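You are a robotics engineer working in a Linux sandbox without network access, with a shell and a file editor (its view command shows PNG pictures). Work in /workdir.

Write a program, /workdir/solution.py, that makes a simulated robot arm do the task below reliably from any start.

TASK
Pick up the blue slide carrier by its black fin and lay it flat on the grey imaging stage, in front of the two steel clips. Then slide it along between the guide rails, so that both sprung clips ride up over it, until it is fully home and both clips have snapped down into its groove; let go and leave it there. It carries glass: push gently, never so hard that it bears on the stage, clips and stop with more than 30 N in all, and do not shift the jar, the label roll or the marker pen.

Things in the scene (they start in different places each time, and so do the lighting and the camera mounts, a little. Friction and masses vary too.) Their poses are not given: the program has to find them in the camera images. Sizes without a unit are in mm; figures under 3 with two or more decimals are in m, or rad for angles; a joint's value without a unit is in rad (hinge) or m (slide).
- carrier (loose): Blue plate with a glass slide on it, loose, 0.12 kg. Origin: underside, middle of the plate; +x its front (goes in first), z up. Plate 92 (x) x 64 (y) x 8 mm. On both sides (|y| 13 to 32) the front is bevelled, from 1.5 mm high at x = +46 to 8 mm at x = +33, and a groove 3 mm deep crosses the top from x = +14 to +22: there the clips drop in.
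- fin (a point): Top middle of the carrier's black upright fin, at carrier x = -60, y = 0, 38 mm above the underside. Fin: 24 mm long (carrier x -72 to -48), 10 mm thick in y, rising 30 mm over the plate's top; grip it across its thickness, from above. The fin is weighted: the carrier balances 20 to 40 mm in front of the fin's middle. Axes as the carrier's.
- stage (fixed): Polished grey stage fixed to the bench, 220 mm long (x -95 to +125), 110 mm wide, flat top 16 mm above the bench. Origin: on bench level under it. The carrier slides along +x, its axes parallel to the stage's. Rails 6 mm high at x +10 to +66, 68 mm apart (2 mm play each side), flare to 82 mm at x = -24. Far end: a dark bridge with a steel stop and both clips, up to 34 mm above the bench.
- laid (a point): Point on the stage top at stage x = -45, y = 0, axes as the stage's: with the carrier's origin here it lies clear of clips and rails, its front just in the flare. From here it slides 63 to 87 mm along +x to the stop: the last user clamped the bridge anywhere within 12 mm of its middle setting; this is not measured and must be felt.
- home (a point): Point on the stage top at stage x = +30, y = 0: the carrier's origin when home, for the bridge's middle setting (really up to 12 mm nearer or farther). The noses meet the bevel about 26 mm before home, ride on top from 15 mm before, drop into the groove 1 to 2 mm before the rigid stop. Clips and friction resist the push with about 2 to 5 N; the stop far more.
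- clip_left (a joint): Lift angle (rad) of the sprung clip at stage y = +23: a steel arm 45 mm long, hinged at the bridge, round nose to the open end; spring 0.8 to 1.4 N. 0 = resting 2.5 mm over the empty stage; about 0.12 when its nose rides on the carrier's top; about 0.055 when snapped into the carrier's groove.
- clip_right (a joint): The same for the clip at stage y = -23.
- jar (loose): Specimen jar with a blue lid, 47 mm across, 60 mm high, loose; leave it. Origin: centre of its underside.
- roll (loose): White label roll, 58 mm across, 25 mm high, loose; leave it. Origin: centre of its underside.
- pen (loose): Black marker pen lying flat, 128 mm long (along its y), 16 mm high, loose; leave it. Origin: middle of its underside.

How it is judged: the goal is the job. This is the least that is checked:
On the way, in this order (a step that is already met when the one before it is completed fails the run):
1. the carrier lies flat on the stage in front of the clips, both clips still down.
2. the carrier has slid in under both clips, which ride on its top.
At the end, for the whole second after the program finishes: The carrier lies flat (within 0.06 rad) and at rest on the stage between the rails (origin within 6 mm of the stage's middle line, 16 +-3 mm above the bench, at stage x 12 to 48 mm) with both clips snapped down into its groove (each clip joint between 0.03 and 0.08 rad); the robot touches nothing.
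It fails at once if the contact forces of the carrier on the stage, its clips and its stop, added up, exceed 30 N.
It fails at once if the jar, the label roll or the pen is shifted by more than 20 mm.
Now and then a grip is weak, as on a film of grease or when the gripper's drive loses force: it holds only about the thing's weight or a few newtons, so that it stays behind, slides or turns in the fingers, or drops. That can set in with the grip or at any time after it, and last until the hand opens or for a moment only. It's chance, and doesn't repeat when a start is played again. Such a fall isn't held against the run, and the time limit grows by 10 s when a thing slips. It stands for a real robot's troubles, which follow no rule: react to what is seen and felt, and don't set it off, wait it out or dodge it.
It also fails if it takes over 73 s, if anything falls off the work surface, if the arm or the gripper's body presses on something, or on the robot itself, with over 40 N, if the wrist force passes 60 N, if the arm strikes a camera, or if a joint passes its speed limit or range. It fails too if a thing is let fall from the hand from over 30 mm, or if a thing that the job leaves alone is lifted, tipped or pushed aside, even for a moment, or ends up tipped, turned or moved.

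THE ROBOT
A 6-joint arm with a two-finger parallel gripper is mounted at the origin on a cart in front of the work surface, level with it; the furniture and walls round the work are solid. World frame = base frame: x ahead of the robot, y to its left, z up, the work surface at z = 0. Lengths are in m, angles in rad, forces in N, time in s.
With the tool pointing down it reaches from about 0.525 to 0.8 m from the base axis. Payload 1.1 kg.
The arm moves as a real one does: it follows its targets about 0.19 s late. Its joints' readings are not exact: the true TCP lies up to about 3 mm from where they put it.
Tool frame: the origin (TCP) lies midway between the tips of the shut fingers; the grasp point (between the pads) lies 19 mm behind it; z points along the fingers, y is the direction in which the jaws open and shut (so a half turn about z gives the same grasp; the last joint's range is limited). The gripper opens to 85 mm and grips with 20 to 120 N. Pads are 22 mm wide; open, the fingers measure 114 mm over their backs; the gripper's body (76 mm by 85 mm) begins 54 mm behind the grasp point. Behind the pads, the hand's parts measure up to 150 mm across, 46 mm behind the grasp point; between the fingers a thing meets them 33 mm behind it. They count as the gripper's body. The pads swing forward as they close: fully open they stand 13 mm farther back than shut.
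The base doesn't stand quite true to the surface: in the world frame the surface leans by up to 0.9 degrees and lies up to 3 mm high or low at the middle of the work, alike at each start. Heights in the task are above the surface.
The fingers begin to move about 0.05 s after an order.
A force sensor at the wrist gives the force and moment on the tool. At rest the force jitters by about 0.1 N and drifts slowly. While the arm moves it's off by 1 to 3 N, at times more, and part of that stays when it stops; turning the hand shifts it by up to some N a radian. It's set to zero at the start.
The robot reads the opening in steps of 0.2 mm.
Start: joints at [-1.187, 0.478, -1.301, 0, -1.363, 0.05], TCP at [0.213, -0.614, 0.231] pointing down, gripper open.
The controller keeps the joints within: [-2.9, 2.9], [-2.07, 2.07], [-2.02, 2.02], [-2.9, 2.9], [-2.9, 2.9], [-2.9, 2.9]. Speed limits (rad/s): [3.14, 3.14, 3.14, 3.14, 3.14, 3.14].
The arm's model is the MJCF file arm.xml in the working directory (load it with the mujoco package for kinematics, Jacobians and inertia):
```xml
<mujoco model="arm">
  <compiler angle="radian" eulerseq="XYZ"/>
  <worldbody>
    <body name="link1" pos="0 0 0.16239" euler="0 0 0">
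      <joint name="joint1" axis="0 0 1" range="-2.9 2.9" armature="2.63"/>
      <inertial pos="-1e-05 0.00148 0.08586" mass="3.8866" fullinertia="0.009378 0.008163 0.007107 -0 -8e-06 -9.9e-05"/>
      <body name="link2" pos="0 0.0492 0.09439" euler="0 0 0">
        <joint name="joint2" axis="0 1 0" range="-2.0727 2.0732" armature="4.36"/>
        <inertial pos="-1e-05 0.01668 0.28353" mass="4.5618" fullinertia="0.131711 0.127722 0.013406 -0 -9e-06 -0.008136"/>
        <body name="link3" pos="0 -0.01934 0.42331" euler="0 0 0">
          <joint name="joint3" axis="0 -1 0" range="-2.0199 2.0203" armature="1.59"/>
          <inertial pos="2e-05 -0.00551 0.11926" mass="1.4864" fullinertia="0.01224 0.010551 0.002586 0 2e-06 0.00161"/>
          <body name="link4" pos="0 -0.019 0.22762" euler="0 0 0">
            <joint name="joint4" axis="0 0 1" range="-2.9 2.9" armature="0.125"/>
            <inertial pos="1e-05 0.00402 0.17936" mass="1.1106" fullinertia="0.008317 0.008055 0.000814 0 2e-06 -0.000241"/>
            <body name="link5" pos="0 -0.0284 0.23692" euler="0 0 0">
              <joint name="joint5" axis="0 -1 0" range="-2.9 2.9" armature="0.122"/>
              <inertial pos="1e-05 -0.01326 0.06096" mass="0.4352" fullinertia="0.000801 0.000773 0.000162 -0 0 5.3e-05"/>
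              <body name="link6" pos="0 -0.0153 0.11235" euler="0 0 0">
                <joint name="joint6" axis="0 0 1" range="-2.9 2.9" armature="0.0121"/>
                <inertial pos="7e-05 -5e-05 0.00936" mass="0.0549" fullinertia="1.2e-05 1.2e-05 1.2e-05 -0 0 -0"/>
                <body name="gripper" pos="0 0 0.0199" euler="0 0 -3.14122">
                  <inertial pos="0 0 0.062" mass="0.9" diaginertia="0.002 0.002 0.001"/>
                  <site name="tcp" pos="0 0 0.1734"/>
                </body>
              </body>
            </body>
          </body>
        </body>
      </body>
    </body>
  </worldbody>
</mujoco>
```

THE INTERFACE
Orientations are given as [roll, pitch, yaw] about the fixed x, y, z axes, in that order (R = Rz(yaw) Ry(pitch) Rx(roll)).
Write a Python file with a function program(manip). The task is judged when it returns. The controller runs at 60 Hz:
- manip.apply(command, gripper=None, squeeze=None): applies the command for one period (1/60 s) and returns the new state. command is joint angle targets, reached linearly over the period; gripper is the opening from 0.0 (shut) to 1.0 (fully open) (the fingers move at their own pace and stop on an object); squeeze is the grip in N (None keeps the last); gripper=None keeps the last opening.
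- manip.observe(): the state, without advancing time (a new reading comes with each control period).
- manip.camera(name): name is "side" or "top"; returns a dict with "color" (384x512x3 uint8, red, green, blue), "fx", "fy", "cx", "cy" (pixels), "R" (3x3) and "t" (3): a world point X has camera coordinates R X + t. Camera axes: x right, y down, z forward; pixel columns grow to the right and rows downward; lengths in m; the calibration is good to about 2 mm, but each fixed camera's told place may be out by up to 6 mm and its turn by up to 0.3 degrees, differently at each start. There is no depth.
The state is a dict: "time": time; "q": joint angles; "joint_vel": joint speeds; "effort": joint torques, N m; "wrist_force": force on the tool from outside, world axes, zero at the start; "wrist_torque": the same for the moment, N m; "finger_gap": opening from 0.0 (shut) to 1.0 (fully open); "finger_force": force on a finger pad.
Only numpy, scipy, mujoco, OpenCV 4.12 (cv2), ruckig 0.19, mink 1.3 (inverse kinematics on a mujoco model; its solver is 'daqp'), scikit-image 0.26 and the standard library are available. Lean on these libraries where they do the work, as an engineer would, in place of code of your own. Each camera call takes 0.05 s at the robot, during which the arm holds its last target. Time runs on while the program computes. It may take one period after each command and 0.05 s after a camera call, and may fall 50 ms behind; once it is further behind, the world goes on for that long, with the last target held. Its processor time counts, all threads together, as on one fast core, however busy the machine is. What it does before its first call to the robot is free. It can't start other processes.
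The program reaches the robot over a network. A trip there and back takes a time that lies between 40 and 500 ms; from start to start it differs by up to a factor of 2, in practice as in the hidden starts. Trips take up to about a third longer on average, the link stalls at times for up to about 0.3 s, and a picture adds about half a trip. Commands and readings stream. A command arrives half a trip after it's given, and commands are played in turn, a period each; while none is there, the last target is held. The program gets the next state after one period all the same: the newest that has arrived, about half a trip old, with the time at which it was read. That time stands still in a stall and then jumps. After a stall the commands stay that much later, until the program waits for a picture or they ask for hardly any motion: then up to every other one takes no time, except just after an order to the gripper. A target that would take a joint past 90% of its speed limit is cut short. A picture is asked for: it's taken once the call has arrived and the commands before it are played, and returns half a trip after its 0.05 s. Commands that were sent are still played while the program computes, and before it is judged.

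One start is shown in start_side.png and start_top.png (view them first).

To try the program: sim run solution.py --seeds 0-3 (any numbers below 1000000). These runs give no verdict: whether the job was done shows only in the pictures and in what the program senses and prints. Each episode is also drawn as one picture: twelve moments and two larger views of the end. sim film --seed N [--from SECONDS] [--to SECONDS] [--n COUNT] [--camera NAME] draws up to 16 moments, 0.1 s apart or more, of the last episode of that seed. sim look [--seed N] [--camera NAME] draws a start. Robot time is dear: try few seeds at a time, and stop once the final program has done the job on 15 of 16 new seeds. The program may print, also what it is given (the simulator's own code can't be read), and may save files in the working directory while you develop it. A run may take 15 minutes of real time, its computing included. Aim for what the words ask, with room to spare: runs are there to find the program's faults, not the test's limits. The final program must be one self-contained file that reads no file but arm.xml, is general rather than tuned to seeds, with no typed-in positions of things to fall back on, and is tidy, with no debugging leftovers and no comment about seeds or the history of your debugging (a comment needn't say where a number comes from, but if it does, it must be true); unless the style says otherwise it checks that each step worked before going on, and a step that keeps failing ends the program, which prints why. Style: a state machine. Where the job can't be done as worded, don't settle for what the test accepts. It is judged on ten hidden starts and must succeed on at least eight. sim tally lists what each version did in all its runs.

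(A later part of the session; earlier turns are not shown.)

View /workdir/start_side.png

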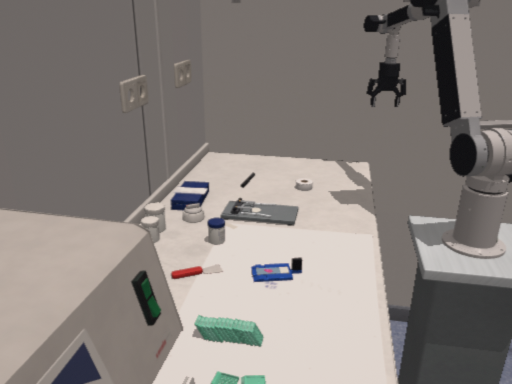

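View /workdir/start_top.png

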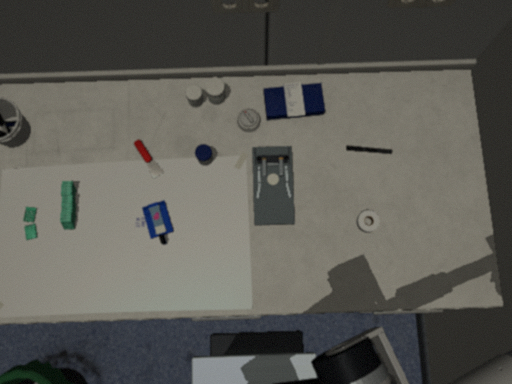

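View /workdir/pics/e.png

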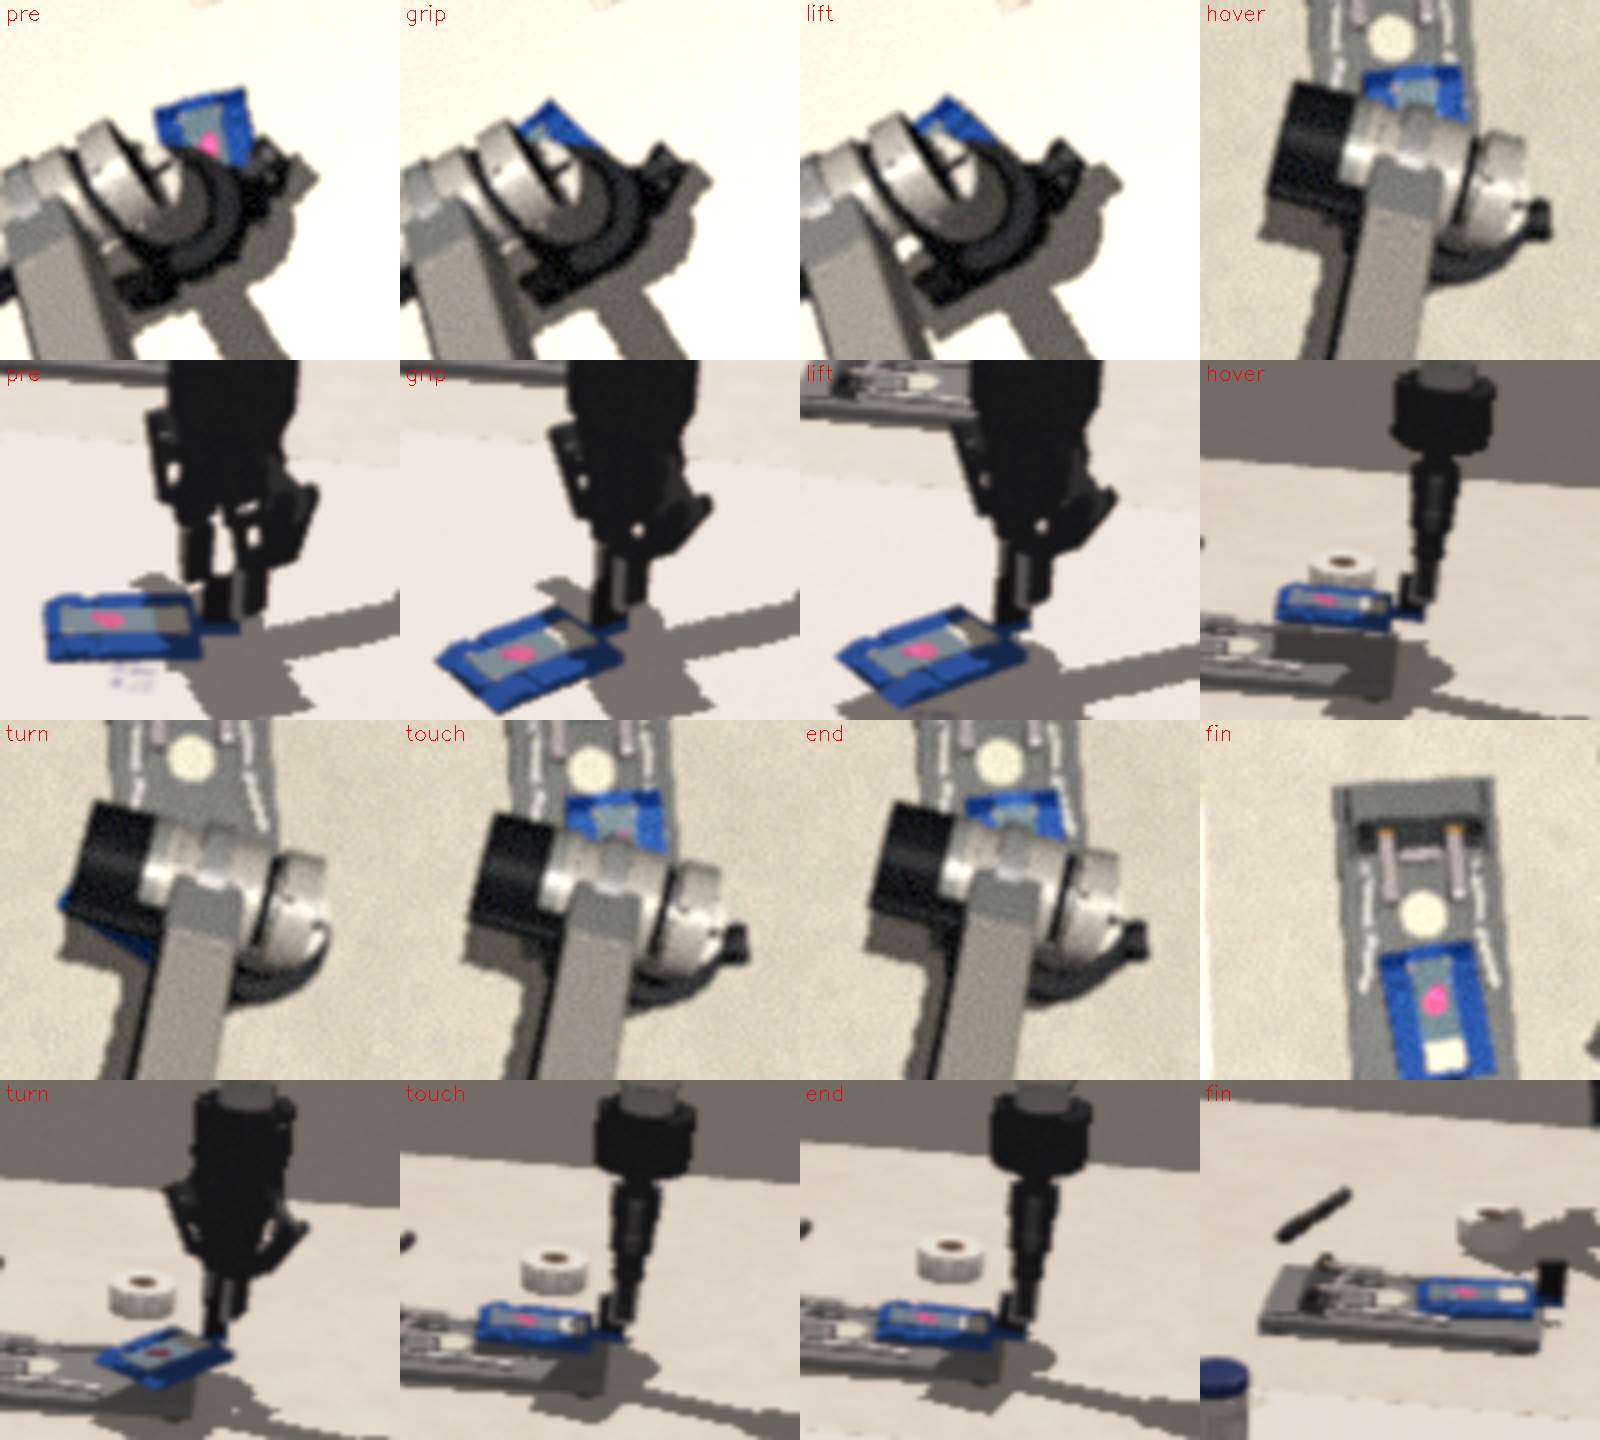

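```bash
cd /workdir; cat > solution.py <<'E'
"""Lay the slide carrier on the imaging stage and slide it home under the clips.

The top camera finds the stage and the carrier. Before laying, the held carrier is shown to
that camera beside the stage, which cancels the offset between camera and arm. The side camera
watches for slips in the fingers. The stage's top, the rails and the stop are felt with the
wrist sensor. Poses are 4x4 matrices; those of things are as the top camera sees them.
"""
from collections import Counter, deque

import cv2
import mink
import mujoco
import numpy as np
import ruckig
from scipy.optimize import least_squares
from scipy.spatial.transform import Rotation
from scipy.special import expit

MM = 1e-3
DEG = np.pi / 180
DT = 1 / 60

# The parts
STAGE_TOP = 16 * MM
LAID_X = -45 * MM            # carrier's origin in the stage frame when laid
HOME_X = 30 * MM             # the same when home, for the bridge's middle setting
RAILS_X = 10 * MM            # where the flare ends and the parallel rails begin
CARRIER_FRONT = 46 * MM
CARRIER_WEIGHT = 1.2

# The grip. The wrist leans out over the plate, or the elbow could not fold enough to lay it.
GRIP_X, GRIP_Z = -61 * MM, 18 * MM
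GRIP_LEAN = 10 * DEG
SQUEEZE = 60.0
STROKE = 85 * MM
OPENING = 48 * MM
FIN_GAP = (6 * MM, 13 * MM)  # finger gaps that mean the fin is held

# Carrying
CARRY_HEIGHT = 32 * MM       # of the carrier's underside: low, but over the rails
CLEAR_HEIGHT = 65 * MM       # of the open hand above its grip pose
SHOW_RADIUS = 0.595          # from the base axis; with SHOW_PITCH the wrist does not hide the plate
SHOW_PITCH = 20 * DEG
SHOW_ASIDE = 115 * MM
FAST, STEADY, GENTLE = 1.3, 0.45, 0.2  # joint speeds

# Feeling
BUMP_FORCE = 7.0
PRESS_FORCE = 2.5            # keeps the carrier down on the stage
STOP_FORCE = 8.0             # more than clips and friction can give
YIELD = 0.25 * MM            # m/s of giving way per newton

MAX_TRIES = 4


class Fault(Exception):
    """A step did not work, but may when tried again."""


class GiveUp(Exception):
    """The job cannot go on."""


# ---------------------------------------------------------------- geometry

def pose(x=0.0, y=0.0, z=0.0, roll=0.0, pitch=0.0, yaw=0.0):
    T = np.eye(4)
    T[:3, :3] = Rotation.from_euler("xyz", [roll, pitch, yaw]).as_matrix()
    T[:3, 3] = x, y, z
    return T


def coords(T):
    """x, y, z, roll, pitch, yaw of a pose."""
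    return np.r_[T[:3, 3], Rotation.from_matrix(T[:3, :3]).as_euler("xyz")]


def relative(frame, T):
    return coords(np.linalg.inv(frame) @ T)


def place(T, points):
    return np.asarray(points) @ T[:3, :3].T + T[:3, 3]


def prism(outline, *heights):
    """Corners of a convex part, from sizes in mm."""
    return np.array([(x, y, z) for x, y in outline for z in heights]) * MM


def box(x0, x1, y0, y1, *heights):
    return prism([(x0, y0), (x1, y0), (x1, y1), (x0, y1)], *heights)


def disc(x, radius, height):
    a = np.arange(12) * np.pi / 6
    return prism(zip(x + radius * np.cos(a), radius * np.sin(a)), height)


# A model is a list of layers, painted in order. A layer is (rough shade, convex parts).

def bridge_model(setting):
    b = setting / MM
    return [(0.2, [box(82 + b, 102 + b, -44, 44, 26)]),
            (0.7, [box(76 + b, 82 + b, -14, 14, 26)]),
            (0.7, [box(46 + b, 95 + b, 18 * s, 28 * s, 28) for s in (-1, 1)])]


def stage_model(setting=0.0):
    rails = [box(10, 66, 34 * s, 40 * s, 22) for s in (-1, 1)]
    flare = [prism([(10, 34 * s), (10, 40 * s), (-24, 47 * s), (-24, 41 * s)], 22) for s in (-1, 1)]
    return [(0.4, [box(-95, 125, -55, 55, 0, 16)]),
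            (0.4, [box(-95, 125, -55, 55, 16)]),
            (1.0, [disc(30, 16, 16)]),
            (1.0, rails + flare)] + bridge_model(setting)


CARRIER_MODEL = [
    (1.0, [np.vstack([box(-46, 46, -32, 32, 0, 1.5), box(-46, 33, -32, 32, 8)]),
           box(33, 46, -13, 13, 8), box(-72, -46, -8, 8, 0, 8)]),
    (0.4, [box(-38, 38, -12.5, 12.5, 9)]),
    (0.0, [box(-38, -19, -12.5, 12.5, 9)]),
    (0.0, [disc(8, 8, 9)]),
    (0.0, [box(-72, -48, -5, 5, 8, 38)])]

GRIP = pose(GRIP_X, 0, GRIP_Z, pitch=GRIP_LEAN) @ pose(roll=np.pi)  # the tool in the carrier's frame


# ---------------------------------------------------------------- vision

class View:
    """A picture with its calibration. `offset` is added to world points before projecting."""

    def __init__(self, shot, offset=(0.0, 0.0, 0.0)):
        self.R = np.asarray(shot["R"])
        self.t = np.asarray(shot["t"]) + self.R @ offset
        self.focal = np.array([shot["fx"], shot["fy"]])
        self.centre = np.array([shot["cx"], shot["cy"]])
        rgb = shot["color"].astype(np.float32)
        self.grey = rgb.mean(axis=2)
        sample = rgb[::4, ::4].reshape(-1, 3)
        brightness = sample.sum(axis=1)
        white = np.median(sample[brightness >= np.percentile(brightness, 75)], axis=0)
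        r, g, b = np.moveaxis(rgb / white, 2, 0)
        self.blue = (b - (r + g) / 2) / (b + 0.08)  # hardly changed by shadows

    def project(self, points):
        p = points @ self.R.T + self.t
        return self.focal * p[..., :2] / p[..., 2:] + self.centre

    def mask(self, T, model, margin):
        """The pixels within `margin` of the model."""
        mask = np.zeros(self.grey.shape, np.uint8)
        for _, parts in model:
            for part in parts:
                corners = np.round(self.project(place(T, part))).astype(np.int32)
                cv2.fillConvexPoly(mask, cv2.convexHull(corners), 1)
        return cv2.dilate(mask, cv2.getStructuringElement(cv2.MORPH_ELLIPSE, (2 * margin + 1,) * 2)) > 0

    def misfit(self, T, model, pixels, values, blur):
        """Pixel values less the model's, drawn with the shades that suit them best."""
        shares = [np.ones(len(pixels))]
        for _, parts in model:
            cover = np.minimum(sum(coverage(self.project(place(T, p)), pixels, blur) for p in parts), 1)
            shares = [share * (1 - cover) for share in shares] + [cover]
        A = np.stack(shares, axis=1)
        return values - A @ np.linalg.solve(A.T @ A + 1e-6 * np.eye(len(shares)), A.T @ values)

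    def search(self, image, model, ground, height, size):
        """Rough pose of a level model anywhere before the robot, and how well it matches."""
        cell, far, left = 4 * MM, 0.98, 0.65
        x, y = np.meshgrid(np.arange(far, 0.28, -cell), np.arange(left, -left, -cell), indexing="ij")
        uv = self.project(np.stack([x, y, np.full_like(x, height)], axis=-1)).astype(np.float32)
        plan = cv2.remap(image, uv[..., 0], uv[..., 1], cv2.INTER_LINEAR, borderMode=cv2.BORDER_REPLICATE)
        n = int(size / cell)
        best_score, best_pose = -1.0, None
        for yaw in np.arange(-180, 180, 6) * DEG:
            turn = pose(yaw=yaw)
            template = np.full((2 * n + 1,) * 2, ground, np.float32)
            for shade, parts in model:
                for part in parts:
                    corners = np.round(16 * (n - place(turn, part)[:, 1::-1] / cell)).astype(np.int32)
                    cv2.fillConvexPoly(template, cv2.convexHull(corners), shade, shift=4)
            match = cv2.matchTemplate(plan, cv2.GaussianBlur(template, (0, 0), 0.8), cv2.TM_CCOEFF_NORMED)
            _, score, _, (j, i) = cv2.minMaxLoc(match)
            if score > best_score:
                best_score, best_pose = score, pose(x[i + n, j + n], y[i + n, j + n], yaw=yaw)
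        return best_pose, best_score


def coverage(corners, pixels, blur):
    """How much of each pixel the convex hull of the corners covers."""
    hull = corners[cv2.convexHull(corners.astype(np.float32), returnPoints=False)[:, 0]]
    edges = np.roll(hull, -1, axis=0) - hull
    inward = edges[:, ::-1] * [-1, 1] / (np.linalg.norm(edges, axis=1, keepdims=True) + 1e-9)
    depth = inward @ pixels.T - (inward * hull).sum(axis=1, keepdims=True)
    return expit(depth.min(axis=0) / blur)


def samples(image, mask):
    v, u = np.nonzero(mask)
    return np.stack([u, v], axis=1).astype(float), image[v, u].astype(float)


def solve(residuals, count, noise):
    """Robust least squares from zero, in units of 1 mm or 0.01 rad."""
    return least_squares(lambda p: residuals(p - 5), np.full(count, 5.0), loss="soft_l1", f_scale=noise,
                         ftol=1e-3, xtol=1e-3, max_nfev=15).x - 5


def find_stage(top):
    """The stage's pose and the bridge's setting."""
    rough, score = top.search(top.grey, stage_model(), 1.0, STAGE_TOP, 130 * MM)
    if score < 0.6:
        raise Fault("the stage is not to be seen")
    pixels, values = samples(top.grey, top.mask(rough, stage_model(), 4))

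    def unpack(p):
        return rough @ pose(p[0] * MM, p[1] * MM, yaw=p[2] / 100), p[3] * MM

    def residuals(p):
        T, setting = unpack(p)
        return top.misfit(T, stage_model(setting), pixels, values, 0.42)

    start = min(([0, 0, 0, b] for b in range(-12, 16, 4)), key=lambda p: np.abs(residuals(p)).sum())
    return unpack(start + solve(lambda p: residuals(start + p), 4, 4.0))


X, Y, Z, ROLL, PITCH, YAW = range(6)


def fit_carrier(views, guess, free, covered_by=None):
    """Refine the carrier's pose along its own `free` axes; also the share of the picture explained.

    `covered_by` is a pose and a model whose pixels are left out.
    """
    unit = np.array([MM, MM, MM, 0.01, 0.01, 0.01])
    T = guess
    for blur, margin in ((1.2, 7), (0.42, 3)):
        data = []
        for view in views:
            mask = view.mask(T, CARRIER_MODEL, margin)
            if covered_by:
                mask &= ~view.mask(*covered_by, 1)
            if mask.sum() < 100:
                return guess, 0.0
            data.append(samples(view.blue, mask))

        def moved(p):
            step = np.zeros(6)
            step[free] = p
            return T @ pose(*step * unit)

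        def residuals(p):
            trial = moved(p)
            return np.concatenate([v.misfit(trial, CARRIER_MODEL, *d, blur) for v, d in zip(views, data)])

        best = solve(residuals, len(free), 0.08)
        unexplained = residuals(best).var()
        T = moved(best)
    return T, 1 - unexplained / np.concatenate([values for _, values in data]).var()


def find_carrier(top):
    """The carrier's pose, taking it to lie on the bench."""
    rough, score = top.search(top.blue, CARRIER_MODEL, 0.0, 8 * MM, 80 * MM)
    if score < 0.6:
        raise Fault("the carrier is not to be seen")
    return fit_carrier([top], rough, [X, Y, YAW])[0]


# ---------------------------------------------------------------- the arm

class Arm:
    def __init__(self, manip):
        self.manip = manip
        model = mujoco.MjModel.from_xml_path("arm.xml")
        self.kinematics = mink.Configuration(model)
        self.task = mink.FrameTask("tcp", "site", position_cost=1.0, orientation_cost=0.3)
        self.limits = [mink.ConfigurationLimit(model, min_distance_from_limits=0.01)]
        self.state = manip.observe()
        self.target = np.array(self.state["q"])
        self.forces = deque([self.state["wrist_force"]], maxlen=12)
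        self.stale = 0  # periods since the last new reading

    def fk(self, q):
        self.kinematics.update(q)
        return self.kinematics.get_transform_frame_to_world("tcp", "site").as_matrix()

    def ik(self, T):
        self.kinematics.update(self.target)
        self.task.set_target(mink.SE3.from_matrix(T))
        for _ in range(60):
            velocity = mink.solve_ik(self.kinematics, [self.task], 1.0, "daqp", damping=1e-4, limits=self.limits)
            self.kinematics.integrate_inplace(velocity, 1.0)
            if np.linalg.norm(self.task.compute_error(self.kinematics)) < 2e-5:
                return self.kinematics.q
        raise GiveUp(f"the arm cannot reach {T[:3, 3].round(3)}")

    @property
    def tool(self):
        return self.fk(self.state["q"])

    def force(self, count=3):
        return np.mean(list(self.forces)[-count:], axis=0)

    def holds_fin(self):
        gap = self.state["finger_gap"] * STROKE
        return FIN_GAP[0] < gap < FIN_GAP[1] and self.state["finger_force"] > SQUEEZE / 4

    def step(self, target=None, **gripper):
        if target is not None:
            self.target = np.array(target)
        state = self.manip.apply(self.target, **gripper)
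        self.stale = 0 if state["time"] > self.state["time"] else self.stale + 1
        if not self.stale:
            self.forces.append(state["wrist_force"])
        self.state = state

    def wait(self, seconds):
        """Hold the target until the readings have advanced by that long."""
        self.step()
        end = self.state["time"] + seconds
        while self.state["time"] < end:
            self.step()

    def halt(self):
        """Stop where the arm is, not at the target that it lags behind."""
        self.step(self.state["q"])
        self.wait(0.3)

    def move(self, T, speed, holding=False, within=0.7 * MM):
        """Move straight in joint space, stopping at a bump or when the fin is lost."""
        order = ruckig.InputParameter(6)
        order.current_position = self.target.tolist()
        order.target_position = self.ik(T).tolist()
        order.max_velocity = [speed] * 3 + [1.5 * speed] * 3
        order.max_acceleration = [3 * v for v in order.max_velocity]
        order.max_jerk = [25 * v for v in order.max_velocity]
        order.synchronization = ruckig.Synchronization.Phase
        path = ruckig.Trajectory(6)
        ruckig.Ruckig(6).calculate(order, path)
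        zero = self.force()
        limit = BUMP_FORCE * (2 if speed >= FAST else 1)
        for t in np.arange(DT, path.duration + 2.0, DT):
            self.step(path.at_time(min(t, path.duration))[0])
            if np.linalg.norm(self.force() - zero) > limit:
                self.halt()
                raise Fault("bumped into something")
            if holding and not self.holds_fin():
                self.halt()
                raise Fault("the grip gave way")
            if t >= path.duration and np.linalg.norm(self.tool[:3, 3] - T[:3, 3]) < within:
                return

    def fingers(self, gap, seconds):
        """Open or shut the fingers gradually, and wait for them."""
        for opening in np.linspace(self.state["finger_gap"], gap / STROKE, int(seconds / DT)):
            self.step(gripper=opening, squeeze=SQUEEZE)
        self.wait(0.35)

    def feel(self, frame, zero, law, seconds):
        """Move the tool, without turning it, at the velocity that law(travel, force) gives.

        All three are along the axes of `frame`. Returns True once the law gives None, False when
        the time is up. The target never gets far ahead of the readings, so a slow or stalled link
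        does not raise the force.
        """
        axes = frame[:3, :3]
        start = self.fk(self.target)
        sent = np.zeros(3)
        for _ in range(int(seconds / DT)):
            travel = (self.tool[:3, 3] - start[:3, 3]) @ axes
            velocity = law(travel, (self.force() - zero) @ axes)
            if velocity is None:
                return True
            ahead = (sent - travel) * np.sign(velocity) > 1.0 * MM + 0.3 * np.abs(velocity)
            if self.stale < 4:
                sent += np.where(ahead, 0.0, velocity) * DT
            self.step(self.ik(pose(*axes @ sent) @ start))
        return False


# ---------------------------------------------------------------- the job

class Job:
    """The state machine: each state is a method that returns the next one."""

    def __init__(self, manip):
        self.manip = manip
        self.arm = Arm(manip)
        self.stage = None
        self.bridge = 0.0               # its setting, as seen
        self.carrier = None             # where the carrier was last seen lying
        self.grip = GRIP                # the tool in the held carrier's frame
        self.shift = np.zeros(3)        # the arm's coordinates less the top camera's
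        self.side_offset = np.zeros(3)  # the side camera's coordinates less the top camera's
        self.zero = np.zeros(3)         # wrist force with the carrier hanging free
        self.felt_stop = False

    def run(self):
        state, failures = self.survey, Counter()
        while state:
            try:
                state = state()
            except Fault as fault:
                failures[state] += 1
                self.say(f"{state.__name__}: {fault}")
                if failures[state] >= MAX_TRIES:
                    raise GiveUp(f"{state.__name__} failed {MAX_TRIES} times, last because {fault}")
                state = self.recovery(state)

    def recovery(self, failed):
        if failed in (self.survey, self.locate):
            return failed
        if failed in (self.lift, self.show, self.lay):
            return self.set_down
        return self.release

    def say(self, text):
        print(f"{self.arm.state['time']:5.1f} s  {text}")

    # Helpers

    def top(self):
        return View(self.manip.camera("top"))

    def side(self):
        return View(self.manip.camera("side"), self.side_offset)

    def tool_for(self, carrier):
        return pose(*self.shift) @ carrier @ self.grip

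    def held(self):
        """Where the carrier is if it has not slipped."""
        return pose(*-self.shift) @ self.arm.tool @ np.linalg.inv(self.grip)

    def check_held(self):
        """Make sure with the side camera that the carrier sits in the fingers as it should."""
        side, expected = self.side(), self.held()
        seen, quality = fit_carrier([side], expected, [X, Z, PITCH])
        slip = relative(expected, seen)
        self.say(f"DBG held {(slip * 1000).round(1)} {quality:.2f}")
        if quality < 0.6 or abs(slip[PITCH]) > 3 * DEG or np.abs(slip[[X, Z]]).max() > 7 * MM:
            raise Fault("the carrier has slipped in the fingers")

    def in_guide(self):
        """Whether the lying carrier is flat on the stage, lined up to be slid."""
        x, y, z, roll, pitch, yaw = relative(self.stage, self.carrier)
        flat = abs(z - STAGE_TOP) < MM and max(abs(roll), abs(pitch)) < DEG
        between_rails = x + CARRIER_FRONT > RAILS_X + 10 * MM and abs(y) < 8 * MM
        return flat and (between_rails or (abs(y) < 3 * MM and abs(yaw) < 3 * DEG))

    # States

    def survey(self):
        """Find the stage and the carrier, and bring the two cameras into agreement."""
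        top, side = self.top(), self.side()
        self.stage, self.bridge = find_stage(top)
        self.carrier = find_carrier(top)
        rough, _ = fit_carrier([side], self.carrier, [X, Y])
        seen, quality = fit_carrier([side], rough, [X, Y])
        if quality < 0.6:
            raise Fault("the side camera does not see the carrier")
        self.side_offset = seen[:3, 3] - self.carrier[:3, 3]
        across = side.R[0] * [1, 1, 0]
        self.shift = across * (across @ self.side_offset) / 2
        self.say(f"DBG {(coords(self.stage)*1000).round(1)} {self.bridge*1000:.1f} {(coords(self.carrier)*1000).round(1)} {(self.side_offset*1000).round(1)} {quality:.2f}")
        return self.grasp

    def grasp(self):
        """Grip the fin from above."""
        self.grip = GRIP
        self.felt_stop = False
        at_fin = self.tool_for(self.carrier)
        self.arm.step(gripper=OPENING / STROKE)
        self.arm.move(pose(z=CLEAR_HEIGHT) @ at_fin, FAST, within=4 * MM)
        self.arm.move(at_fin, GENTLE)
        self.zero = self.arm.force(12) - [0, 0, CARRIER_WEIGHT]
        self.arm.fingers(0.0, 0.8)
        if not self.arm.holds_fin():
            raise Fault("the fingers did not close on the fin")
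        return self.slide if self.in_guide() else self.lift

    def lift(self):
        x, y, z, _, _, yaw = coords(self.held())
        height = max(CARRY_HEIGHT, z + 15 * MM)
        self.arm.move(self.tool_for(pose(x, y, height, yaw=yaw)), GENTLE, holding=True, within=2 * MM)
        if not self.arm.holds_fin():
            raise Fault("the carrier stayed behind")
        return self.show

    def show(self):
        """Carry the carrier to beside the stage and measure it there with the top camera."""
        aside = np.copysign(SHOW_ASIDE, relative(self.stage, self.held())[Y])
        x, y = place(self.stage, [0, aside, 0])[:2]
        along = SHOW_RADIUS - np.hypot(x, y)
        tilt = pose(GRIP_X) @ pose(pitch=-SHOW_PITCH) @ pose(-GRIP_X)
        self.arm.move(self.tool_for(self.stage @ pose(along, aside, CARRY_HEIGHT) @ tilt), STEADY, holding=True)
        top = self.top()
        self.check_held()
        expected = self.held()
        seen, quality = fit_carrier([top], expected, [X, Y, YAW])
        error = relative(expected, seen)
        self.say(f"DBG show {(error * 1000).round(1)} {quality:.2f}")
        if quality < 0.6 or abs(error[YAW]) > 4 * DEG:
            raise Fault("the carrier is not square in the fingers")
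        # The pads centre the fin, so a sideways error is the camera's; lengthwise it is the grip's.
        self.shift = self.shift - expected[:3, Y] * error[Y]
        self.grip = pose(-error[X]) @ self.grip
        return self.lay

    def lay(self):
        """Lower the carrier on to the stage until it bears on it."""
        self.arm.move(self.tool_for(self.stage @ pose(LAID_X, 0, CARRY_HEIGHT)), GENTLE, holding=True)
        self.check_held()
        self.arm.wait(0.2)
        self.zero = self.arm.force(12)
        if not self.lower(CARRY_HEIGHT - STAGE_TOP + 8 * MM, PRESS_FORCE):
            raise Fault("the stage was not felt under the carrier")
        self.say(f"DBG touch {(relative(self.stage,self.held()) * 1000).round(1)}")
        self.check_held()
        return self.slide

    def lower(self, depth, bearing):
        """Go down by at most `depth` until the load bears with that force; True if it does."""
        def law(travel, force):
            return None if force[Z] > bearing or -travel[Z] > depth else np.array([0, 0, -5 * MM])

        self.arm.feel(np.eye(4), self.zero, law, depth / (3 * MM) + 2.0)
        touched = self.arm.force()[Z] - self.zero[Z] > bearing
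        self.arm.halt()
        return touched

    def slide(self):
        """Push the carrier along the stage, giving way to the rails, until the stop is felt."""
        to_go = HOME_X + self.bridge - relative(self.stage, self.held())[X]

        def comply(force):
            sideways = force[Y] - np.clip(force[Y], -0.7, 0.7)
            return YIELD * np.array([0, sideways, force[Z] - PRESS_FORCE])

        def push(travel, force):
            left = to_go - travel[X]
            if not self.arm.holds_fin():
                raise Fault("the grip gave way")
            if left < -7 * MM:
                raise Fault("no stop felt: the fin slides in the fingers")
            if np.abs(force[1:]).max() > 12.0 or (-force[X] > STOP_FORCE and left > 6 * MM):
                raise Fault(f"the carrier jams {left / MM:.0f} mm before home")
            if -force[X] > STOP_FORCE:
                self.say(f"DBG stop left {left*1000:.1f} {force.round(1)}")
                return None
            speed = np.interp(left, [6 * MM, 14 * MM], [3 * MM, 12 * MM])
            strain = max(abs(force[Y]), abs(force[Z] - PRESS_FORCE))
            return comply(force) + [speed * np.interp(strain, [2, 5], [1, 0]), 0, 0]

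        def ease(_, force):
            return None if -force[X] < STOP_FORCE / 2 else comply(force) - [1.5 * MM, 0, 0]

        try:
            if not self.arm.feel(self.stage, self.zero, push, 20.0):
                raise Fault("the carrier does not advance")
        except Fault:
            self.arm.halt()
            raise
        self.arm.feel(self.stage, self.zero, ease, 1.0)
        self.felt_stop = True
        return self.release

    def set_down(self):
        """After a slip: bring whatever is still in the fingers down before letting go."""
        self.arm.wait(0.3)
        if self.arm.state["finger_gap"] * STROKE > FIN_GAP[0]:
            self.zero = self.arm.force(12)
            x, y, z, _, _, yaw = coords(self.held())
            self.arm.move(self.tool_for(pose(x, y, z, yaw=yaw)), GENTLE)
            self.lower(z + 3 * MM, 5.0)
        return self.release

    def release(self):
        """Let go, and take the arm out of the cameras' way."""
        self.arm.fingers(OPENING, 0.7)
        self.arm.move(pose(z=CLEAR_HEIGHT) @ self.arm.tool, STEADY, within=10 * MM)
        bearing = np.arctan2(self.stage[Y, 3], self.stage[X, 3]) - 0.5
        self.arm.move(pose(yaw=bearing) @ pose(0.54, 0, 0.13, roll=np.pi), FAST, within=15 * MM)
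        return self.locate

    def locate(self):
        """See how the carrier lies: home, or to be gripped again."""
        top, side = self.top(), self.side()
        bridge = (self.stage, bridge_model(self.bridge))
        carrier = find_carrier(top)
        carrier, _ = fit_carrier([side], carrier, [X, Z, PITCH], bridge)
        carrier, quality = fit_carrier([top, side], carrier, [X, Y, Z, ROLL, PITCH, YAW], bridge)
        x, y, z, roll, pitch, yaw = coords(carrier)
        self.say(f"DBG locate {(relative(self.stage,carrier) * 1000).round(1)} {quality:.2f}")
        if quality < 0.6 or max(abs(roll), abs(pitch)) > 30 * DEG:
            raise Fault("the carrier does not lie where its fin can be gripped")
        if max(abs(roll), abs(pitch)) < 2.5 * DEG:
            carrier = pose(x, y, STAGE_TOP if z > STAGE_TOP / 2 else 0.0, yaw=yaw)
        self.carrier, _ = fit_carrier([top], carrier, [X, Y, YAW], bridge)
        short = HOME_X + self.bridge - relative(self.stage, self.carrier)[X]
        self.say(f"DBG final {(relative(self.stage,self.carrier) * 1000).round(1)} short {short*1000:.1f}")
        if self.felt_stop and self.in_guide() and abs(short) < 5 * MM:
            self.say("the carrier is home")
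            return None
        return self.grasp


def program(manip):
    try:
        Job(manip).run()
    except GiveUp as reason:
        print(f"stopped: {reason}")
E
cat > dev/t2.py <<'E'
import sys,pickle,time; sys.path.insert(0,'.')
from solution import *
np.set_printoptions(suppress=True,linewidth=200,precision=1)
for i in range(12):
    g=pickle.load(open(f"data/g{i}.pkl","rb"))
    for k in "01":
        t=time.time(); top,side=View(g["top"+k]),View(g["side"+k])
        S,b=find_stage(top); C=find_carrier(top)
        r,_=fit_carrier([side],C,[X,Y]); s,q=fit_carrier([side],r,[X,Y]); off=s[:3,3]-C[:3,3]; t=time.time()-t
        side=View(g["side"+k],off)
        c6,q6=fit_carrier([top,side],C,list(range(6))); c3,q3=fit_carrier([side],C@pose(.003,0,.003,0,.05),[X,Z,PITCH])
        print(i,coords(S)[[0,1,5]]*1e3,round(b*1e3,1),coords(C)[[0,1,5]]*1e3,off[:2]*1e3,round(q,2),relative(C,c6)*1e3,round(q6,2),relative(C,c3)[[0,2,4]]*1e3,round(t,2))
E
OMP_NUM_THREADS=1 python3 dev/t2.py
```

```text
0 [ 582.7 -140.7 -245.1] 10.5 [557.4 266.7  30.2] [-8.6 15. ] 0.85 [ 0.1  0.3 -0.1 51.1 20.8  7.1] 0.9 [ 0.1 -0.2 35.2] 0.21
0 [ 582.7 -140.7 -244.6] 10.5 [557.4 266.7  29.6] [-8.6 15. ] 0.85 [ 0.1  0.3 -0.1 50.9 21.4  7. ] 0.9 [ 0.1 -0.2 35.4] 0.19
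1 [569.4 -57.2 217.6] -1.9 [514.  297.7  40.7] [ 3.2 -6.7] 0.9 [ 0.1  0.2 -0.1 39.1  9.9  3.1] 0.91 [ 0.  -0.2 20.5] 0.19
1 [569.4 -57.2 217.3] -1.9 [514.1 297.7  42.2] [ 3.2 -6.7] 0.9 [ 0.   0.2 -0.1 38.9  9.4  1.5] 0.9 [-0.  -0.2 19.8] 0.19
2 [ 569.9 -137.8 -198.1] 5.3 [ 545.2  222.8 -231.6] [-0.8 14.2] 0.87 [ 0.2  0.3 -0.3 48.9 16.8  4.8] 0.91 [ 0.6 -0.3 33.2] 0.19
2 [ 570.  -137.8 -197.8] 5.2 [ 545.3  222.8 -231.7] [-0.8 14.1] 0.87 [ 0.1  0.3 -0.3 48.8 16.   6. ] 0.91 [ 0.6 -0.3 33.2] 0.2
3 [ 558.1 -148.6   40.6] -6.9 [518.6 247.6 230.9] [1.1 0.4] 0.88 [ 0.1  0.2 -0.  40.9 11.4 -0.6] 0.89 [-0.  -0.1 12.6] 0.2
3 [ 558.1 -148.6   41. ] -6.9 [518.5 247.6 232.9] [1.2 0.4] 0.89 [ 0.2  0.2 -0.1 40.8  9.4  0.7] 0.89 [-0.  -0.1 11.8] 0.2
4 [ 584.3  -80.7 -114.7] -8.3 [ 515.1  244.3 -463.2] [-0.2  2.1] 0.81 [ 0.1  0.4 -0.2 56.4 23.1  9.9] 0.88 [ 1.2 -0.3 44.7] 0.2
4 [ 584.3  -80.7 -114.8] -8.4 [ 515.1  244.3 -461.2] [-0.1  2.2] 0.82 [ 0.1  0.4 -0.2 56.4 22.4  9. ] 0.88 [ 1.2 -0.3 43.5] 0.19
5 [ 584.3 -112.  -216.1] 5.2 [510.4 287.6 367.2] [5.5 7.3] 0.87 [ 0.1  0.2  0.1 46.2  2.2  0.5] 0.88 [-0.  -0.1  2.7] 0.2
5 [ 584.3 -112.  -216. ] 5.2 [510.4 287.6 369. ] [5.5 7.2] 0.87 [ 0.1  0.2  0.1 45.5 -2.   4.1] 0.89 [-0.  -0.1  1.9] 0.2
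6 [ 576.6 -133.9  -62.2] 14.8 [533.3 272.4 180.3] [-0.7  5.6] 0.9 [ 0.1  0.2 -0.1 36.6  9.6 -0.9] 0.91 [ 0.  -0.1 15. ] 0.2
6 [ 576.6 -133.9  -61.8] 14.7 [533.3 272.5 180.3] [-0.8  5.6] 0.9 [ 0.1  0.2 -0.1 36.9  9.1 -0.3] 0.91 [ 0.1 -0.1 15.5] 0.2
7 [ 581.3  -70.2 -136. ] -1.7 [551.6 200.9 299.8] [-0.1  3. ] 0.88 [ 0.   0.2  0.1 41.3 -1.2  1.4] 0.9 [-0.1 -0.1  2.4] 0.2
7 [ 581.3  -70.2 -136.3] -1.7 [551.5 200.9 301.2] [-0.1  3. ] 0.88 [ 0.   0.2  0.1 41.9 -1.1  0.2] 0.9 [ 0.  -0.1  1.1] 0.2
8 [566.6 -63.5 138.9] 11.4 [ 515.7  246.7 -386.2] [ -0.5 -10.4] 0.86 [ 0.   0.2  0.  41.2 -6.   1.9] 0.87 [ 0.1 -0.   3.3] 0.21
8 [566.6 -63.5 138.9] 11.3 [ 515.7  246.7 -385. ] [ -0.4 -10.4] 0.86 [ 0.   0.2  0.  41.6 -6.2  0.8] 0.87 [ 0.1 -0.   2.6] 0.2
9 [ 594.5 -136.5  132.5] 8.8 [ 560.8  297.2 -482.5] [-7.2 16.1] 0.8 [ 0.   0.4 -0.1 58.7 21.   1.9] 0.86 [ 0.7 -0.3 35.2] 0.21
9 [ 594.5 -136.5  132.5] 8.9 [ 560.7  297.2 -482.6] [-7.2 16.1] 0.8 [ 0.   0.4 -0.1 59.  20.5  2. ] 0.86 [ 0.7 -0.3 35.1] 0.21
10 [ 591.9 -143.7 -181.4] 3.3 [498.7 278.2 -78.8] [-0.3  9.8] 0.87 [ 0.   0.2 -0.2 33.2  6.6  3.1] 0.91 [-0.  -0.3 18.6] 0.2
10 [ 591.9 -143.7 -181.4] 3.2 [498.7 278.2 -79. ] [-0.2  9.8] 0.87 [ 0.   0.2 -0.2 33.1  6.5  3.3] 0.91 [-0.  -0.3 18.7] 0.2
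11 [ 548.4 -116.9 -226.5] -3.9 [545.8 206.  445.4] [18.4 -1.2] 0.95 [ 0.   0.1 -0.1 13.4  5.7  1.5] 0.93 [-0.1 -0.   6.1] 0.21
11 [ 548.3 -116.9 -226.2] -3.9 [545.8 206.  445.4] [18.4 -1.2] 0.95 [ 0.   0.1 -0.1 13.1  5.8  1.7] 0.93 [-0.1 -0.   5.9] 0.2
```

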